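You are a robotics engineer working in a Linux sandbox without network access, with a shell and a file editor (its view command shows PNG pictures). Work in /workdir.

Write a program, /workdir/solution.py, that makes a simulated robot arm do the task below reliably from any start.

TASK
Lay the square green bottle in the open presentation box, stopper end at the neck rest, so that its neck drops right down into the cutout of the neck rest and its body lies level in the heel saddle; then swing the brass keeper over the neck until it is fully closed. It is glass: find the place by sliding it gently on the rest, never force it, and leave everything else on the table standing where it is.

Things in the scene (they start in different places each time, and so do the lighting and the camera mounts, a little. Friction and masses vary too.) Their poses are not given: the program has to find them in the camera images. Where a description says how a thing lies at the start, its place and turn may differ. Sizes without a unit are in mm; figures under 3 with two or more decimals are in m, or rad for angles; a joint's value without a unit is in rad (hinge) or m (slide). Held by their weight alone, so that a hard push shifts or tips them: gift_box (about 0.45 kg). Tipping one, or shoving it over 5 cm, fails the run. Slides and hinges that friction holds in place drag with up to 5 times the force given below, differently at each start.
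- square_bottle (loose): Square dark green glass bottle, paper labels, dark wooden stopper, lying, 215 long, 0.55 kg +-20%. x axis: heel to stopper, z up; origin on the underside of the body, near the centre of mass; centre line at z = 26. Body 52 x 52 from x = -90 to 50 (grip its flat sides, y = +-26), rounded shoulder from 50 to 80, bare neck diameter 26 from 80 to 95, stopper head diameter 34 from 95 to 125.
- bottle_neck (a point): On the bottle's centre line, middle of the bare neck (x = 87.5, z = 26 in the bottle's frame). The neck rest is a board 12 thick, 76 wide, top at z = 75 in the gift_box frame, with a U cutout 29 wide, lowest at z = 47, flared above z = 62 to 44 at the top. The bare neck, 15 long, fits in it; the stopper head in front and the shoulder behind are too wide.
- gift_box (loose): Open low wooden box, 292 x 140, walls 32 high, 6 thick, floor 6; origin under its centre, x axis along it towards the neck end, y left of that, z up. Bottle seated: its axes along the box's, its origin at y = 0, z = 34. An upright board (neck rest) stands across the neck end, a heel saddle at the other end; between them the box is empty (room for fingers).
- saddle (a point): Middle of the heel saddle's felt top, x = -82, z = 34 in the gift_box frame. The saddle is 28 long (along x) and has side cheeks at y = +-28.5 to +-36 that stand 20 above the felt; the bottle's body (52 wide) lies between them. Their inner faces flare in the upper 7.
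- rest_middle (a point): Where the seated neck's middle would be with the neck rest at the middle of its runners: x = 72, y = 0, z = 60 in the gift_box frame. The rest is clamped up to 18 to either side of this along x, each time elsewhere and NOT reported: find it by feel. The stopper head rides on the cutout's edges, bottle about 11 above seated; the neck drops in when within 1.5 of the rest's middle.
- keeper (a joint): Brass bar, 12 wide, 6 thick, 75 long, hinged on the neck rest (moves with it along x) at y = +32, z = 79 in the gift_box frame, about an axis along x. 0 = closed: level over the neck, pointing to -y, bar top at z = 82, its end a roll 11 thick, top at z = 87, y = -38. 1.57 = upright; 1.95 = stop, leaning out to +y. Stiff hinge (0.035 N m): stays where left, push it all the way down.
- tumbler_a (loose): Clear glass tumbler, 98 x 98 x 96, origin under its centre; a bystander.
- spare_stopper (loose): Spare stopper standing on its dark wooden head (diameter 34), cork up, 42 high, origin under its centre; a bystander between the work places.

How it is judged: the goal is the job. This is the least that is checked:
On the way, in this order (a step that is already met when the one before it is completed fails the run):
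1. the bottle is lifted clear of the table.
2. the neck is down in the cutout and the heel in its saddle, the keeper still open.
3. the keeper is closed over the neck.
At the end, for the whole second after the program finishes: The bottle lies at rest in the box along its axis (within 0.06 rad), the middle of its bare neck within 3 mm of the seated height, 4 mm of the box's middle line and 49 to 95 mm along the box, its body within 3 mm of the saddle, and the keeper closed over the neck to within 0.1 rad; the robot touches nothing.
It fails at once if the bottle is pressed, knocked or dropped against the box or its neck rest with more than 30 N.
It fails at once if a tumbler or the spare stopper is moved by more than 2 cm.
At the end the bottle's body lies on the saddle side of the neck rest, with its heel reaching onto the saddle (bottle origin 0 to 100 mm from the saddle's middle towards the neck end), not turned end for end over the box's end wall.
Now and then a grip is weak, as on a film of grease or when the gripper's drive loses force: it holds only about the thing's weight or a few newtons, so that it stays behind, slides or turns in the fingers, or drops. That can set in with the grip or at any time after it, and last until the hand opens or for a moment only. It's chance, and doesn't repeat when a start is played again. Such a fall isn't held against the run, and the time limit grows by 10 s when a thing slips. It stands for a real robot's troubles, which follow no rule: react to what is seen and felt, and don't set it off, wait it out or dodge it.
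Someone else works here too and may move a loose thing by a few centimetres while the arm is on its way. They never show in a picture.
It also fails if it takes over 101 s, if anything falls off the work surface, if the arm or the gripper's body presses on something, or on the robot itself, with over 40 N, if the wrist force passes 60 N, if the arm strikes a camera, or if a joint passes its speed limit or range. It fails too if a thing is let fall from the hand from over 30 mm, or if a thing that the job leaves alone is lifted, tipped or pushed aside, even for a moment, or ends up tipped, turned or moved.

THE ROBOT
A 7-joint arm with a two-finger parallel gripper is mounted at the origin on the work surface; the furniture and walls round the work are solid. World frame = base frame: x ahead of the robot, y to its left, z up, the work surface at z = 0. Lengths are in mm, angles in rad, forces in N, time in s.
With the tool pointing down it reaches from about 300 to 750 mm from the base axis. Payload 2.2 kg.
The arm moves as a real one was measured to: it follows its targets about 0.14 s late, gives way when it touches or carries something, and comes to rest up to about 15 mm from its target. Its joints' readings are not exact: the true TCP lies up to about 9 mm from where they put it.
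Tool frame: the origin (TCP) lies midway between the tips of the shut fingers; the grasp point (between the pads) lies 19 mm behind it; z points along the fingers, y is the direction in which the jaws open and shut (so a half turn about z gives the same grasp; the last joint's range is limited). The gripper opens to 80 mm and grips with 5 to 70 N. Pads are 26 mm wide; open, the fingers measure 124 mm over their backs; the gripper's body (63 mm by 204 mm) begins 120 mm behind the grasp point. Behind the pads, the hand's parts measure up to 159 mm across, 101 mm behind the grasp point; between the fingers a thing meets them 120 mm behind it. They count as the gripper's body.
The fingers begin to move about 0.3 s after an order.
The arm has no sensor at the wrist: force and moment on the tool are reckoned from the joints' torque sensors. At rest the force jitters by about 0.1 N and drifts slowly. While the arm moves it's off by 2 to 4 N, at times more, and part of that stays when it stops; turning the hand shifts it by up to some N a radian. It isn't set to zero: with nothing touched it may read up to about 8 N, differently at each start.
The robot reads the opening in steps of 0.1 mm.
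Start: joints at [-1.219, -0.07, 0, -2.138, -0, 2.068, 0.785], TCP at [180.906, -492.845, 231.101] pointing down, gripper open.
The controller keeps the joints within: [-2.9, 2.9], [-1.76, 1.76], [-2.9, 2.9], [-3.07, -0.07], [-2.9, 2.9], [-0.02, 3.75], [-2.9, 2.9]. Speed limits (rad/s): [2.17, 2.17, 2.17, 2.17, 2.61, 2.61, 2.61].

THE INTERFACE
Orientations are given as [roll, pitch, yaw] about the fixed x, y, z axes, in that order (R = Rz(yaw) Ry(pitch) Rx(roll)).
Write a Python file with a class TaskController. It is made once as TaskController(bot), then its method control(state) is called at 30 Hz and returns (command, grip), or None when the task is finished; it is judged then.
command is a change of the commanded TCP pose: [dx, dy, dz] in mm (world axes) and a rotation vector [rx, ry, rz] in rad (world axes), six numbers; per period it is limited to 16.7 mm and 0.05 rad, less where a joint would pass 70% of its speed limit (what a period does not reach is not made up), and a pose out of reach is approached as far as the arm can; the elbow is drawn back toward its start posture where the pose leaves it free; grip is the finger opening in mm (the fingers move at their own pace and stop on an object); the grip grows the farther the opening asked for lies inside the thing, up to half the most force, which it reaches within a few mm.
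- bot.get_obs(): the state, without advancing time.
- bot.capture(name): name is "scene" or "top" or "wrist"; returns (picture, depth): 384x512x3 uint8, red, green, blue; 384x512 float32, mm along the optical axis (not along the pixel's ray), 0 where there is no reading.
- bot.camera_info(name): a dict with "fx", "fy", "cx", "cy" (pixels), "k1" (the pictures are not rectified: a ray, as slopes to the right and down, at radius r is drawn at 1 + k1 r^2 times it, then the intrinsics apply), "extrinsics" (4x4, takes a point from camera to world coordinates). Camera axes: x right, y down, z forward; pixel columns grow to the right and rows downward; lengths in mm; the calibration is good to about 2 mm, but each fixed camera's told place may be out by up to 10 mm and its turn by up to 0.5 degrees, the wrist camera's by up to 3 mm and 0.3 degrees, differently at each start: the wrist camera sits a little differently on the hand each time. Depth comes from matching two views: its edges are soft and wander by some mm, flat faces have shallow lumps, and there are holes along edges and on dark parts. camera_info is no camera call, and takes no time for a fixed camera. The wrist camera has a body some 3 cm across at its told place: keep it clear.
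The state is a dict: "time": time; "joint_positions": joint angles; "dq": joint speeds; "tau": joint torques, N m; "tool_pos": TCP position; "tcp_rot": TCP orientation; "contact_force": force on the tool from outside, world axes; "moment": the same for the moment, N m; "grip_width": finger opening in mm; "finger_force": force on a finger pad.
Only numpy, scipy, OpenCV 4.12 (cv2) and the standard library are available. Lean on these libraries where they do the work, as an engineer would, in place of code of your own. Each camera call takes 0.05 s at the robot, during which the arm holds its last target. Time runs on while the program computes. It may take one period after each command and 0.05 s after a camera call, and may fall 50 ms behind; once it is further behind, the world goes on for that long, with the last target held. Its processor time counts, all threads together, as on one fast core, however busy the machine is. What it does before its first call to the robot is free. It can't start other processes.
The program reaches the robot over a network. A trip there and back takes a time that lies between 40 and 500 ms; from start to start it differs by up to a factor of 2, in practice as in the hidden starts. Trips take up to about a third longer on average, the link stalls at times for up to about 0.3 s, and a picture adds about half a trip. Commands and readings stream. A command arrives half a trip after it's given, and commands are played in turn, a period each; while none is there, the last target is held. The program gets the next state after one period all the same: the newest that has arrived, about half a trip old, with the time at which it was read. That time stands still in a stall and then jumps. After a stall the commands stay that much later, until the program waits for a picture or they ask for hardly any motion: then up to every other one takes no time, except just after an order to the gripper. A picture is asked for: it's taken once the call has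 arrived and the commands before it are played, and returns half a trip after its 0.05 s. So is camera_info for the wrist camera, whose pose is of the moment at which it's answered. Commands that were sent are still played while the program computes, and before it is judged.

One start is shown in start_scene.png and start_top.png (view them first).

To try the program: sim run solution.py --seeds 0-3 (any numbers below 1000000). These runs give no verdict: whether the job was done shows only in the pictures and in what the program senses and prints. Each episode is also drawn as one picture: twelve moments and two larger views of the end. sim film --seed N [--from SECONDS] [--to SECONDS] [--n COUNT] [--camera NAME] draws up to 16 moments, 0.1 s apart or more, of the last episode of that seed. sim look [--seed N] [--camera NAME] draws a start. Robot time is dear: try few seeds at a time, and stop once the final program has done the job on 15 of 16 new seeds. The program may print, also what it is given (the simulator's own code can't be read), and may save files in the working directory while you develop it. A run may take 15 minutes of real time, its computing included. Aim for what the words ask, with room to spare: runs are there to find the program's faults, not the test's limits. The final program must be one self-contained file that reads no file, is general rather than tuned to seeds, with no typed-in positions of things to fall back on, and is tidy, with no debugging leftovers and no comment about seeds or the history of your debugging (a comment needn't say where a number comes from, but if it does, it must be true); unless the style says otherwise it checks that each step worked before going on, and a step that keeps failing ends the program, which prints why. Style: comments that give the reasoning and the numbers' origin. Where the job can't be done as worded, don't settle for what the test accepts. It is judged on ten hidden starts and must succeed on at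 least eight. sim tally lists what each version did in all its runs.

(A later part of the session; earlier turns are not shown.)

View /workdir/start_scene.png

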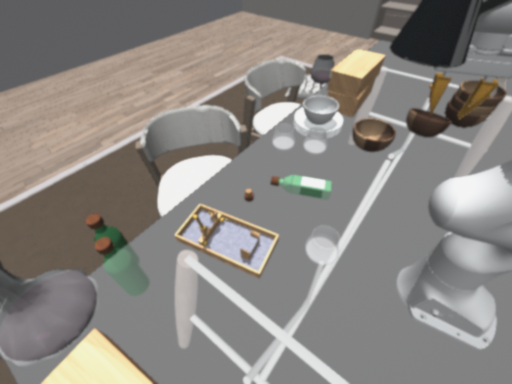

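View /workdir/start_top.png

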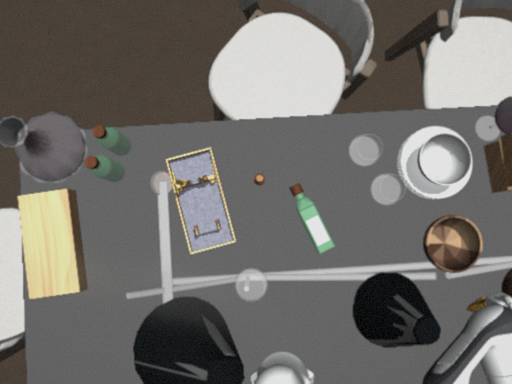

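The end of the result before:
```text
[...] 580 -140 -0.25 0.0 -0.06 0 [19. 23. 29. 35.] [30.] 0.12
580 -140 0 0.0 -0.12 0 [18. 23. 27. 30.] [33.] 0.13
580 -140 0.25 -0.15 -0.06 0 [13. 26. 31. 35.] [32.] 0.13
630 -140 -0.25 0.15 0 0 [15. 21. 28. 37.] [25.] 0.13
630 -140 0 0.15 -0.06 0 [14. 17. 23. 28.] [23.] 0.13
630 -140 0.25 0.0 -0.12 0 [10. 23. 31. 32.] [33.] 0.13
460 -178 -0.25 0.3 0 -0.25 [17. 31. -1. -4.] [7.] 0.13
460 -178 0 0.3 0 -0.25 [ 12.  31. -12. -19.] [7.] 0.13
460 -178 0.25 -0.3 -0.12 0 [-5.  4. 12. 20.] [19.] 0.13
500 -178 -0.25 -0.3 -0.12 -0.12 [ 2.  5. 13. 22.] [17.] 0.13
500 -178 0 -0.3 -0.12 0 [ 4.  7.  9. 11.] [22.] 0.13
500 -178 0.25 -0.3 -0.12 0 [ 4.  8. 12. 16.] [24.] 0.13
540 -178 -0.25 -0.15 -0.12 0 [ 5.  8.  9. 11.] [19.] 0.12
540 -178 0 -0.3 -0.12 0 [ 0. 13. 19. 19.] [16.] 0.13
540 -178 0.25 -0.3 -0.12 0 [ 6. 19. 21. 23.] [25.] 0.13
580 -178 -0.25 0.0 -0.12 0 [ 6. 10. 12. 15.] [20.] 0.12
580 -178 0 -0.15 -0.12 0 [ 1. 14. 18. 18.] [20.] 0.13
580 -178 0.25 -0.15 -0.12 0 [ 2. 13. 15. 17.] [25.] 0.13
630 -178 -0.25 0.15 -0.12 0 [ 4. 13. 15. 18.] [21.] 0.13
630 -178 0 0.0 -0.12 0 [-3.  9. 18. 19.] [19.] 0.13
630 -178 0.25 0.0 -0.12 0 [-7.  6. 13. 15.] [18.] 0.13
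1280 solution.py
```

```bash
cd /workdir; grep -n "^def \|^class \|    def " solution.py | awk '{$1=$1};1' | cut -c1-70 | column -c 200; sed -n '395,470p' solution.py
```

```text
        return None
    if rest_x is None:
        for scale in (4, 1):
            f = fit_shape(np.r_[high, low], f, tray_distance, scale)
        p = into(f, high)
        rest_x = max(REST_X + np.arange(-REST_PLAY - 2, REST_PLAY + 2.1, 0.5),
                     key=lambda r: support(rest_distance(p, r), 1))
    else:
        f = fit_shape(np.r_[high, low], f, distance, 3)
        # With the end walls out of sight, only the rest fixes the place along the box: scan it.
        p = into(f, high)
        shift = max(range(-20, 21), key=lambda s: support(distance(p - [s, 0, 0])))
        f = f @ frame([shift, 0, 0])
    high, low = around(f, 5)
    f = fit_shape(np.r_[high, low], f, distance, 1)
    p = into(f, high)
    on = np.abs(distance(p)) < 2
    on_rest = np.abs(rest_distance(p, rest_x)) < 2
    if len(high) < 300 or on.mean() < 0.6 or on_rest.sum() < 60:
        return None
    p = into(f, world)
    p = thinned(p[(np.abs(p[:, 0] - rest_x) < 9) & (p[:, 2] > 77)
                  & (np.hypot(p[:, 1] - HINGE_Y, p[:, 2] - HINGE_Z) > 15)], 600)
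    angles = np.arange(-0.1, 2.05, 0.015)
    votes = [support(keeper_distance(p, rest_x, a)) for a in angles]
    return Box(f, rest_x, angles[np.argmax(votes)] if max(votes) > 40 else None)


# ================================ Arm model and clearance ================================

# Modified DH parameters (a, d, alpha) of a Franka arm; they reproduce the reported TCP.
LINKS = [(0, 333, 0), (0, 0, -np.pi / 2), (0, 316, np.pi / 2), (82.5, 0, np.pi / 2),
         (-82.5, 384, -np.pi / 2), (0, 0, np.pi / 2), (88, 0, np.pi / 2)]
TOOL = frame([0, 0, 312.3], [0, 0, -np.pi / 4])
# The controller's ranges, narrowed in two places: joint 4 is kept from stretching the arm right
# out, and joint 6 from passing pi, where joints 5 and 7 line up and the elbow swings off.
JOINT_LOW = np.array([-2.9, -1.76, -2.9, -3.07, -2.9, -0.02, -2.9])
JOINT_HIGH = np.array([2.9, 1.76, 2.9, -0.85, 2.9, 3.2, 2.9])
START_POSTURE = np.array([-1.219, -0.07, 0, -2.138, 0, 2.068, 0.785])
# In logged motions the controller's spare freedom drew joints 2 to 6 to the start posture, over
# some seconds. On arrival the elbow is still more or less upright, so both are allowed for.
ELBOW_SETTLED = np.array([0, 1, 1, 1, 1, 1, 0])
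ELBOW_UPRIGHT = np.array([0, 0, 2, 0, 0, 0, 0])

# Usual impedance gains for this arm (SI units); they agree with its logged torque steps.
JOINT_STIFFNESS = np.array([40, 30, 50, 25, 35, 25, 10])
TOOL_STIFFNESS = np.array([400, 400, 400, 15, 15, 15])
# The joints' breakaway torques (N m) in those logs, and the share of each that is made up for.
# With more, the joints that swing the hand sideways (1, 3, 5) hunt.
FRICTION = np.array([1.1, 1.0, 0.7, 1.1, 0.85, 0.38, 0.38]) * [0.6, 0.9, 0.6, 0.9, 0.7, 0.9, 0.85]
FRICTION_BAND = np.array([1, 1, 1, 1.5, 2, 2, 3]) * 1e-3   # about 0.5 mm at the bottle each

# Two solid pendant lamps belong to the room and hang in the arm's way: cones given as
# (x, y, rim height, rim radius). They were surveyed with the fixed cameras, and the radii of
# the forearm below were then trimmed to agree with light touches on the lower lamp.
LAMPS = [(271, -194, 488, 81), (232, 154, 722, 112)]
LAMP_TAPER = 0.35


def chain(a, b, radius, count):
    return np.c_[np.linspace(a, b, count), np.full(count, radius)]


ARM_SPHERES = {  # index of the link's frame: spheres (x, y, z, radius)
    2: np.r_[chain((0, 0, -220), (0, 0, -70), 62, 4), chain((0, 0, -70), (82, 55, 0), 58, 4)],
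    3: np.r_[chain((0, 0, -55), (0, 0, 55), 58, 3), chain((0, 0, 55), (-82, 90, 0), 52, 6)],
    4: np.r_[chain((0, 0, -290), (0, 0, -215), 47, 6), chain((0, 30, -215), (0, 85, -130), 30, 5),
             chain((0, 85, -130), (0, 90, 0), 33, 6), chain((0, 70, 0), (0, 80, 0), 52, 2)],
    5: np.r_[chain((0, 0, -10), (0, 0, 10), 50, 2), chain((88, 35, 0), (88, -100, 0), 47, 6)]}
# The hand's body, the parts below it and the camera, in the tool frame.
HAND_SPHERES = np.r_[chain((0, -72, -172), (0, 72, -172), 36, 5),
                     chain((0, -60, -140), (0, 60, -140), 24, 5), [[79, -17, -184, 20]]]
BOTTLE_SPHERES = np.r_[chain((-70, 0, 0), (55, 0, 0), 30, 6), chain((85, 0, 0), (112, 0, 0), 19, 2)]

# The way from the start to the work passes under the lower lamp, where the upright hand does
# not fit. Laid over on its side it clears the lamp by 25 mm or more in the arm model, with
bash: column: command not found
```

```bash
cd /workdir && wc -l solution.py && sed -n 1,480p solution.py
```

```bash
cd /workdir && sed -n 480,900p solution.py
```

```bash
cd /workdir && sed -n 900,1300p solution.py
```

```text
1280 solution.py
"""Lay the square bottle in the presentation box and close the keeper over its neck.

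Outline
  1. Find box and bottle roughly in the overhead camera; duck under the pendant lamp.
  2. Measure each with the wrist camera by fitting its known shape to the depth points.
     Bottle and box are compared within one picture, so the errors of the joint readings
     and of the camera mount (9 and 3 mm) cancel.
  3. Grip the body, rest the stopper head lightly on the neck rest a little short of the
     place, slide forward until the neck drops in, check by camera, let go.
  4. Push the keeper over with the shut fingers, check by camera.

Units are mm, rad, N, s. A hand pose is [x, y, z, yaw, roll, tilt]: with all angles zero the
fingers point down and tool x points along world x; tilt leans the wrist back against tool x
(about the jaws' axis), roll leans it sideways. Frames are 4x4 matrices.
"""
import itertools
from collections import deque

import cv2
import numpy as np
from scipy import ndimage
from scipy.optimize import least_squares
from scipy.spatial import cKDTree
from scipy.spatial.transform import Rotation

DT = 1 / 30

# ---- Sizes from the task description. The bottle's frame is put on its centre line here. ----
NECK_X = 87.5          # middle of the bare neck along the bottle
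SEATED_Z = 60.0        # height of the seated bottle's centre line in the box
RIDE = 11.0            # how much higher it lies with the stopper head on the cutout's edges
REST_X, REST_PLAY = 72.0, 18.0
HINGE_Y, HINGE_Z = 32.0, 79.0
WEIGHT = 5.4           # the bottle's nominal 0.55 kg
PAD_DEPTH = 19.0       # from the TCP back to the grasp point

# ---- Choices ----
GRASP_X = -2.0         # the shape's centre of volume is 4 mm behind the origin: grip close to it
OPEN, HOLD, SHUT = 78.0, 40.0, 0.0   # HOLD lies far enough inside the 52 mm body for full grip
WEAK_GRIP = 18.0       # half the 35 N that a sound grip reads
OVER_KEEPER = 185.0    # bottle's centre line in transit; the upright keeper reaches z = 155
CARRY_Z = 130.0        # bottle's centre line after the lift: underside above the 96 mm tumblers
# Along the box, the neck's play in the cutout was felt from 3.7 mm short of the camera's
# estimate of the place to 0.3 mm past it.
HOME = -1.7            # the middle of that play
START = -8.0           # where the slide starts: well on the stopper head
PRESS = 5.0            # target depth below a contact: about 2.5 N with this soft arm
TILTS = (0.45, 0.3, 0.15, 0.0, -0.15, -0.3)   # of the hand against the bottle
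# Rolling hand and bottle away from the lamp gains room for the forearm. At 0.12 rad the body
# still fits between the saddle's cheeks, and it settles flat by 3 mm when let go.
SEAT_LEANS = (0, -0.06, -0.12)
HOVER_LEANS = (0, -0.12, -0.25)
GOOD_CLEARANCE = 25.0  # clearance to obstacles beyond which more is not worth a detour


class Failure(Exception):
    """The job cannot be continued."""


class Setback(Exception):
    """A step went wrong in a way that a fresh look and another try can mend."""


class Slip(Setback):
    """The bottle has moved in the fingers: the grip is not to be trusted."""


# =================================== Frames and poses ===================================

DOWN = Rotation.from_euler('x', np.pi)


def frame(position=(0, 0, 0), rotvec=(0, 0, 0)):
    out = np.eye(4)
    out[:3, :3] = Rotation.from_rotvec(rotvec).as_matrix()
    out[:3, 3] = position
    return out


def into(f, points):
    """World points expressed in frame f."""
    return (points - f[:3, 3]) @ f[:3, :3]


def out_of(f, points):
    """Points of frame f expressed in the world."""
    return np.asarray(points) @ f[:3, :3].T + f[:3, 3]


def heading(f):
    return np.arctan2(f[1, 0], f[0, 0])


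def wrap(angle):
    return (angle + np.pi) % (2 * np.pi) - np.pi


def difference(a, b):
    """Distance and angle between two frames."""
    d = np.linalg.inv(a) @ b
    return np.linalg.norm(d[:3, 3]), Rotation.from_matrix(d[:3, :3]).magnitude()


def hand_frame(pose):
    """Frame of one hand pose, or of an array of them."""
    pose = np.asarray(pose, float)
    out = np.zeros(pose.shape[:-1] + (4, 4))
    out[..., :3, :3] = (Rotation.from_euler('ZXY', pose[..., 3:] * [1, 1, -1]) * DOWN).as_matrix()
    out[..., :3, 3] = pose[..., :3]
    out[..., 3, 3] = 1
    return out


def hand_pose(f, near_yaw):
    """Hand pose of a frame; the yaw is not wrapped, as it tells how far joint 7 is wound."""
    yaw, roll, pitch = (Rotation.from_matrix(f[:3, :3]) * DOWN).as_euler('ZXY')
    return np.r_[f[:3, 3], near_yaw + wrap(yaw - near_yaw), roll, -pitch]


def raised(pose, dz):
    return pose + [0, 0, dz, 0, 0, 0]


def backed_off(pose, distance):
    """The pose drawn back along the fingers."""
    return pose - np.r_[distance * hand_frame(pose)[:3, 2], 0, 0, 0]


# ======================================== Shapes ========================================
# Signed distance functions. Figures that the task does not give (shoulder profile, lining,
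# the rest's foot and its clamp knobs) were read off the wrist camera's depth pictures.

def corner(*excess):
    """Signed distance to the intersection of slabs, given the excess over each."""
    e = np.stack(excess)
    return np.sqrt((np.maximum(e, 0) ** 2).sum(0)) + np.minimum(e.max(0), 0)


def bottle_distance(p):
    x, y, z = p[:, 0], np.abs(p[:, 1]), np.abs(p[:, 2])
    half = np.interp(x, [51, 76, 80], [26, 21.3, 19])       # the shoulder narrows ...
    round_ = np.interp(x, [51, 76, 80], [3, 21.3, 19])      # ... and turns from square to round
    body = corner(corner(y - half + round_, z - half + round_) - round_, np.abs(x + 5) - 85)
    radius = np.hypot(y, z)
    neck = corner(radius - 13, np.abs(x - NECK_X) - 10)
    stopper = corner(radius - 17, np.abs(x - 110) - 15)
    return np.minimum(body, np.minimum(neck, stopper))


def tray_distance(p):
    """The box without its rest, and the table that it stands on."""
    x, y, z = p[:, 0], np.abs(p[:, 1]), p[:, 2]
    outside = np.maximum(np.abs(x) - 146, y - 70)
    return np.minimum.reduce([
        z, corner(outside, z - 7), corner(np.abs(outside + 3) - 3, z - 32),
        corner(np.abs(x + 82) - 14, y - 36, z - 34),
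        corner(np.abs(x + 82) - 14, np.abs(y - 32.25) - 3.75, z - 54)])


def rest_distance(p, rest_x):
    x, y, z = p[:, 0] - rest_x, np.abs(p[:, 1]), p[:, 2]
    cutout = np.where(z < 61.5, np.hypot(y, z - 61.5) - 14.5,
                      (y - np.interp(z, [62, 75], [14.5, 22])) * 0.87)
    return np.minimum.reduce([
        corner(np.abs(x) - 6, y - 38, z - 75, -cutout),
        corner(np.abs(x) - 6, y - 58, z - 39),
        corner(np.abs(x + 11) - 5, np.hypot(y - 45, z - 22) - 7)])


def keeper_distance(p, rest_x, angle):
    x, y, z = p[:, 0] - rest_x, p[:, 1] - HINGE_Y, p[:, 2] - HINGE_Z
    along = -y * np.cos(angle) + z * np.sin(angle)
    above = y * np.sin(angle) + z * np.cos(angle)
    bar = corner(np.abs(along - 35) - 35, np.abs(above) - 3)
    roll = np.hypot(along - 70, above - 2.5) - 5.5
    return corner(np.minimum(bar, roll), np.abs(x) - 6)


class Box:
    """Where the box stands, where its rest is clamped and how far its keeper is open."""

    def __init__(self, f, rest_x=None, keeper=None):
        self.frame, self.rest_x, self.keeper = f, rest_x, keeper

    def seat(self, dx=0.0, dz=0.0, lean=0.0):
        """Frame of the seated bottle, moved by dx along the box and dz up, rolled by lean."""
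        return self.frame @ frame([self.rest_x - NECK_X + dx, 0, SEATED_Z + dz], [lean, 0, 0])

    def keeper_point(self, radius, angle, above=0.0):
        """World point at a radius along the keeper and a height above its middle plane."""
        return out_of(self.frame, [
            self.rest_x or REST_X,
            HINGE_Y - radius * np.cos(angle) + above * np.sin(angle),
            HINGE_Z + radius * np.sin(angle) + above * np.cos(angle)])

    def keeper_points(self):
        angles = [1.57, 1.95] if self.keeper is None else [self.keeper]
        return np.array([self.keeper_point(r, a) for a in angles for r in range(0, 76, 15)])


# ======================================== Vision ========================================

CELL = 4.0                                   # the overhead camera's pixel is 3 mm on the table
MAP_ORIGIN = np.array([120.0, -480.0])       # the map covers the table within the arm's reach
MAP_SHAPE = (190, 290)
TEMPLATE_XY = np.mgrid[-45:46, -45:46].reshape(2, -1).T * CELL


class View:
    """One picture as world points with their colours, without the robot's own fingers."""

    def __init__(self, picture, depth, rays, camera, hand, opening):
        points = out_of(camera, rays.reshape(-1, 3) * depth.reshape(-1, 1))
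        x, y, z = into(hand, points).T
        fingers = (np.abs(x) < 24) & (np.abs(np.abs(y) - opening / 2 - 20) < 21) & (z < 6)
        # Depth is smeared across edges, so the pixels next to the fingers are left out too.
        fingers = ndimage.maximum_filter(fingers.reshape(depth.shape) & (depth > 0), 9)
        keep = ((depth > 0) & ~fingers).ravel() & (points[:, 2] > -25) & (points[:, 2] < 300)
        self.points = points[keep]
        self.area = (depth.ravel()[keep] * (rays[0, 1, 0] - rays[0, 0, 0])) ** 2   # of each pixel
        r, g, b = picture.reshape(-1, 3)[keep].astype(np.float32).T
        # Colours as shares of the brightness, so that shadows do not change them.
        total = r + g + b + 15
        self.green = np.clip(((g - np.maximum(r, b)) / total - 0.02) / 0.05, 0, 1)
        self.wood = np.clip(((r - b) / total - 0.05) / 0.1, 0, 1) * (r > g)
        self.hand = hand

    def level(self):
        """Take out a fixed camera's height error by fitting the table's plane."""
        p = self.points[::23]
        p = p[np.abs(p[:, 2] - np.median(p[:, 2])) < 15]
        plane = least_squares(lambda c: p[:, :2] @ c[:2] / 1000 + c[2] - p[:, 2], np.zeros(3),
                              loss='cauchy', f_scale=3).x
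        self.points[:, 2] -= self.points[:, :2] @ plane[:2] / 1000 + plane[2]

    def plan_view(self, values, use):
        """Mean of the values over each map cell, 0 where nothing was seen."""
        cells = np.rint((self.points[:, :2] - MAP_ORIGIN) / CELL).astype(int)
        use = use & (cells >= 0).all(1) & (cells < MAP_SHAPE).all(1)
        index = np.ravel_multi_index(cells[use].T, MAP_SHAPE)
        size = np.prod(MAP_SHAPE)
        mean = np.bincount(index, values[use], size) / np.maximum(np.bincount(index, None, size), 1)
        return mean.reshape(MAP_SHAPE).astype(np.float32)


def match(plan, template, yaws, near=None, radius=None):
    """Best flat frame and score of a template(x, y) on a plan view, optionally near a point."""
    padded = cv2.copyMakeBorder(plan, 45, 45, 45, 45, cv2.BORDER_CONSTANT, value=0)
    cell_xy = np.moveaxis(np.indices(MAP_SHAPE), 0, -1) * CELL + MAP_ORIGIN
    allowed = True if near is None else np.linalg.norm(cell_xy - near[:2], axis=-1) < radius
    best_score, best = -np.inf, None
    for yaw in yaws:
        c, s = np.cos(yaw), np.sin(yaw)
        kernel = template(*(TEMPLATE_XY @ [[c, -s], [s, c]]).T).reshape(91, 91)
        score = cv2.matchTemplate(padded, kernel.astype(np.float32), cv2.TM_CCORR)
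        score = np.where(allowed, score / kernel[kernel > 0].sum(), -np.inf)
        cell = np.unravel_index(score.argmax(), MAP_SHAPE)
        if score[cell] > best_score:
            best_score, best = score[cell], frame([*cell_xy[cell], 0], [0, 0, yaw])
    return best, best_score


def rim_template(x, y, rest_x=None):
    """Wood along the rim (and the rest's foot, if its place is known), none beside it."""
    off = np.abs(np.maximum(np.abs(x) - 143, np.abs(y) - 67))
    if rest_x is not None:
        off = np.minimum(off, np.maximum(np.abs(x - rest_x), np.abs(y) - 58))
    return np.interp(off, [2, 7, 12, 16], [1, -0.4, -0.4, 0])


def bottle_template(x, y):
    """Something raised within the bottle's outline and nothing in a band round it."""
    outside = np.maximum(np.abs(y) - np.interp(x, [50, 80, 95], [26, 15, 17]),
                         np.abs(x - 17.5) - 107.5)
    return np.interp(outside, [-2, 3, 14, 18], [1, -0.8, -0.8, 0])


def support(distances, scale=1.5):
    """Soft count of the points that lie on a surface."""
    return np.exp(-0.5 * (distances / scale) ** 2).sum()


def thinned(points, count):
    return points[::max(1, len(points) // count)]


def fit_shape(points, start, distance, scale):
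    """Frame near a start in which the points lie on distance() = 0; those far beyond the scale
    count little (Cauchy loss). A weak pull to the start holds what the picture does not show.
    Turns are scaled by 100 mm, the size of the things, to be comparable with shifts.
    """
    def moved(v):
        return start @ frame(v[:3], v[3:] / 100)

    def residuals(v):
        d = distance(into(moved(v), points)) / scale
        return np.r_[np.sign(d) * np.sqrt(np.log1p(d * d)), 0.5 * v / scale]

    return moved(least_squares(residuals, np.zeros(6), xtol=1e-2, ftol=1e-4, max_nfev=15).x)


def upright(f):
    """The square bottle looks the same on each side: choose the frame whose z points up."""
    return max((f @ frame(rotvec=[k * np.pi / 2, 0, 0]) for k in range(4)), key=lambda g: g[2, 2])


def refine_bottle(view, guess):
    """The bottle's frame near a guess, or None if the points there do not show the bottle."""
    near = view.points[np.linalg.norm(view.points - guess[:3, 3], axis=1) < 150]
    f = guess
    for band, scale in ((14, 3), (5, 1)):
        local = into(f, near)
        points = thinned(near[(bottle_distance(local) < band) & (local[:, 2] > -5)], 2500)
        if len(points) < 150:
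            return None
        f = fit_shape(points, f, bottle_distance, scale)
        # Only shoulder and stopper fix the place along the axis, with false minima: scan it.
        local = into(f, points)
        shift = max(np.arange(-band, band + 1),
                    key=lambda s: support(bottle_distance(local - [s, 0, 0])))
        f = fit_shape(points, f @ frame([shift, 0, 0]), bottle_distance, scale)
    local = into(f, points)
    on = np.abs(bottle_distance(local)) < 2.5
    body, neck = on & (local[:, 0] < 50), on & (local[:, 0] > 80)
    return upright(f) if on.mean() > 0.75 and body.sum() > 100 and neck.sum() > 25 else None


def spot_bottle(view):
    """Rough frame of the lying bottle anywhere in a view, or None."""
    z = view.points[:, 2]
    everything = np.ones(len(z), bool)
    # The tall green bottles that stand on the table are told apart by their height.
    tall = ndimage.maximum_filter(view.plan_view((z > 150) * view.green, everything), 21) > 0.3
    green = view.plan_view(view.green * (z > 15), z < 150) * ~tall
    if green.sum() < 60:
        return None
    # Label and stopper are not green: they count where they are raised and next to green.
    beside = ndimage.maximum_filter(ndimage.uniform_filter(green, 3), 23) > 0.4
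    plan = green + view.plan_view((z > 33) * 1.0, z < 150) * beside
    f, score = match(plan, bottle_template, np.arange(0, 2 * np.pi, np.pi / 30))
    if score < 0.45:
        return None
    x, y, z = into(f, view.points).T
    top = (np.abs(y) < 16) & (np.abs(x + 20) < 60) & (z < 150)
    if top.sum() < 30:
        return None
    slope, height = np.polyfit(x[top], z[top], 1)
    return f @ frame([0, 0, max(height - 26, 26)], [0, -np.arctan(slope), 0])


def spot_box(view):
    """Rough place of the box anywhere in the overhead view, or None."""
    f, score = match(view.plan_view(view.wood, view.points[:, 2] < 100), rim_template,
                     np.arange(0, np.pi, 0.04))
    if score < 0.2:
        return None
    # The rim is the same both ways round; the neck end is the one with more wood and brass.
    x, y, _ = into(f, view.points).T
    inside = (np.abs(y) < 56) & (np.abs(np.abs(x) - REST_X) < 30)
    if view.wood[inside & (x > 0)].sum() < view.wood[inside & (x < 0)].sum():
        f = f @ frame(rotvec=[0, 0, np.pi])
    return Box(f)


def refine_box(view, box, bottle=None):
    """The box in a wrist view, or None. It may have been moved some cm since it was last seen."""
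    free = np.linalg.norm(view.points - box.frame[:3, 3], axis=1) < 260
    if bottle is not None:
        free &= bottle_distance(into(bottle, view.points)) > 6
    found = fit_box(view.points[free], box.frame, box.rest_x)
    if found is None:
        plan = view.plan_view(view.wood, free & (view.points[:, 2] < 85))
        f, _ = match(plan, lambda x, y: rim_template(x, y, box.rest_x),
                     heading(box.frame) + np.arange(-0.48, 0.5, 0.04), box.frame[:3, 3], 90)
        f[2, 3] = box.frame[2, 3]
        found = fit_box(view.points[free], f, box.rest_x)
    if found is not None and found.keeper is None:
        found.keeper = box.keeper
    return found


def fit_box(world, f, rest_x):
    """Fit the box near frame f. The rest's place is searched for if it is not yet known."""
    def distance(p):
        return np.minimum(tray_distance(p), rest_distance(p, rest_x))

    def around(f, margin):
        p = into(f, world)
        near = (np.abs(p[:, 0]) < 146 + margin) & (np.abs(p[:, 1]) < 70 + margin) & (p[:, 2] < 80)
        # Floor and table tell only height and slope: a few points, from far round, will do.
        return thinned(world[near & (p[:, 2] > 16)], 3000), thinned(world[p[:, 2] <= 16], 1200)

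    high, low = around(f, 15)
    if len(high) < 300:
        return None
    if rest_x is None:
        for scale in (4, 1):
            f = fit_shape(np.r_[high, low], f, tray_distance, scale)
        p = into(f, high)
        rest_x = max(REST_X + np.arange(-REST_PLAY - 2, REST_PLAY + 2.1, 0.5),
                     key=lambda r: support(rest_distance(p, r), 1))
    else:
        f = fit_shape(np.r_[high, low], f, distance, 3)
        # With the end walls out of sight, only the rest fixes the place along the box: scan it.
        p = into(f, high)
        shift = max(range(-20, 21), key=lambda s: support(distance(p - [s, 0, 0])))
        f = f @ frame([shift, 0, 0])
    high, low = around(f, 5)
    f = fit_shape(np.r_[high, low], f, distance, 1)
    p = into(f, high)
    on = np.abs(distance(p)) < 2
    on_rest = np.abs(rest_distance(p, rest_x)) < 2
    if len(high) < 300 or on.mean() < 0.6 or on_rest.sum() < 60:
        return None
    p = into(f, world)
    p = thinned(p[(np.abs(p[:, 0] - rest_x) < 9) & (p[:, 2] > 77)
                  & (np.hypot(p[:, 1] - HINGE_Y, p[:, 2] - HINGE_Z) > 15)], 600)
    angles = np.arange(-0.1, 2.05, 0.015)
    votes = [support(keeper_distance(p, rest_x, a)) for a in angles]
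    return Box(f, rest_x, angles[np.argmax(votes)] if max(votes) > 40 else None)


# ================================ Arm model and clearance ================================

# Modified DH parameters (a, d, alpha) of a Franka arm; they reproduce the reported TCP.
LINKS = [(0, 333, 0), (0, 0, -np.pi / 2), (0, 316, np.pi / 2), (82.5, 0, np.pi / 2),
         (-82.5, 384, -np.pi / 2), (0, 0, np.pi / 2), (88, 0, np.pi / 2)]
TOOL = frame([0, 0, 312.3], [0, 0, -np.pi / 4])
# The controller's ranges, narrowed in two places: joint 4 is kept from stretching the arm right
# out, and joint 6 from passing pi, where joints 5 and 7 line up and the elbow swings off.
JOINT_LOW = np.array([-2.9, -1.76, -2.9, -3.07, -2.9, -0.02, -2.9])
JOINT_HIGH = np.array([2.9, 1.76, 2.9, -0.85, 2.9, 3.2, 2.9])
START_POSTURE = np.array([-1.219, -0.07, 0, -2.138, 0, 2.068, 0.785])
# In logged motions the controller's spare freedom drew joints 2 to 6 to the start posture, over
# some seconds. On arrival the elbow is still more or less upright, so both are allowed for.
ELBOW_SETTLED = np.array([0, 1, 1, 1, 1, 1, 0])
ELBOW_UPRIGHT = np.array([0, 0, 2, 0, 0, 0, 0])

# Usual impedance gains for this arm (SI units); they agree with its logged torque steps.
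JOINT_STIFFNESS = np.array([40, 30, 50, 25, 35, 25, 10])
TOOL_STIFFNESS = np.array([400, 400, 400, 15, 15, 15])
# The joints' breakaway torques (N m) in those logs, and the share of each that is made up for.
# With more, the joints that swing the hand sideways (1, 3, 5) hunt.
FRICTION = np.array([1.1, 1.0, 0.7, 1.1, 0.85, 0.38, 0.38]) * [0.6, 0.9, 0.6, 0.9, 0.7, 0.9, 0.85]
FRICTION_BAND = np.array([1, 1, 1, 1.5, 2, 2, 3]) * 1e-3   # about 0.5 mm at the bottle each

# Two solid pendant lamps belong to the room and hang in the arm's way: cones given as
# (x, y, rim height, rim radius). They were surveyed with the fixed cameras, and the radii of
# the forearm below were then trimmed to agree with light touches on the lower lamp.
LAMPS = [(271, -194, 488, 81), (232, 154, 722, 112)]
LAMP_TAPER = 0.35


def chain(a, b, radius, count):
    return np.c_[np.linspace(a, b, count), np.full(count, radius)]


ARM_SPHERES = {  # index of the link's frame: spheres (x, y, z, radius)
    2: np.r_[chain((0, 0, -220), (0, 0, -70), 62, 4), chain((0, 0, -70), (82, 55, 0), 58, 4)],
    3: np.r_[chain((0, 0, -55), (0, 0, 55), 58, 3), chain((0, 0, 55), (-82, 90, 0), 52, 6)],
    4: np.r_[chain((0, 0, -290), (0, 0, -215), 47, 6), chain((0, 30, -215), (0, 85, -130), 30, 5),
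             chain((0, 85, -130), (0, 90, 0), 33, 6), chain((0, 70, 0), (0, 80, 0), 52, 2)],
    5: np.r_[chain((0, 0, -10), (0, 0, 10), 50, 2), chain((88, 35, 0), (88, -100, 0), 47, 6)]}
# The hand's body, the parts below it and the camera, in the tool frame.
HAND_SPHERES = np.r_[chain((0, -72, -172), (0, 72, -172), 36, 5),
                     chain((0, -60, -140), (0, 60, -140), 24, 5), [[79, -17, -184, 20]]]
BOTTLE_SPHERES = np.r_[chain((-70, 0, 0), (55, 0, 0), 30, 6), chain((85, 0, 0), (112, 0, 0), 19, 2)]

# The way from the start to the work passes under the lower lamp, where the upright hand does
# not fit. Laid over on its side it clears the lamp by 25 mm or more in the arm model, with
# the fingertips above a tumbler's height. (distance from base, bearing, z, roll, tilt)
UNDER_THE_LAMP = [(470, -1.45, 200, 0, 0), (390, -1.58, 120, -0.6, 0.38),
                  (390, -1.35, 120, -0.6, 0.38), (390, -1.1, 120, -0.6, 0.38),
                  (390, -0.85, 120, -0.6, 0.38), (390, -0.6, 120, -0.6, 0.38),
                  (390, -0.4, 122, -0.6, 0.38), (425, -0.15, 160, -0.3, 0.35),
                  (470, 0.1, 180, 0, 0.3)]


def finger_spheres(opening):
    return np.array([(x, side * (opening / 2 + r), z, r) for x in (-8, 8) for side in (-1, 1)
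```

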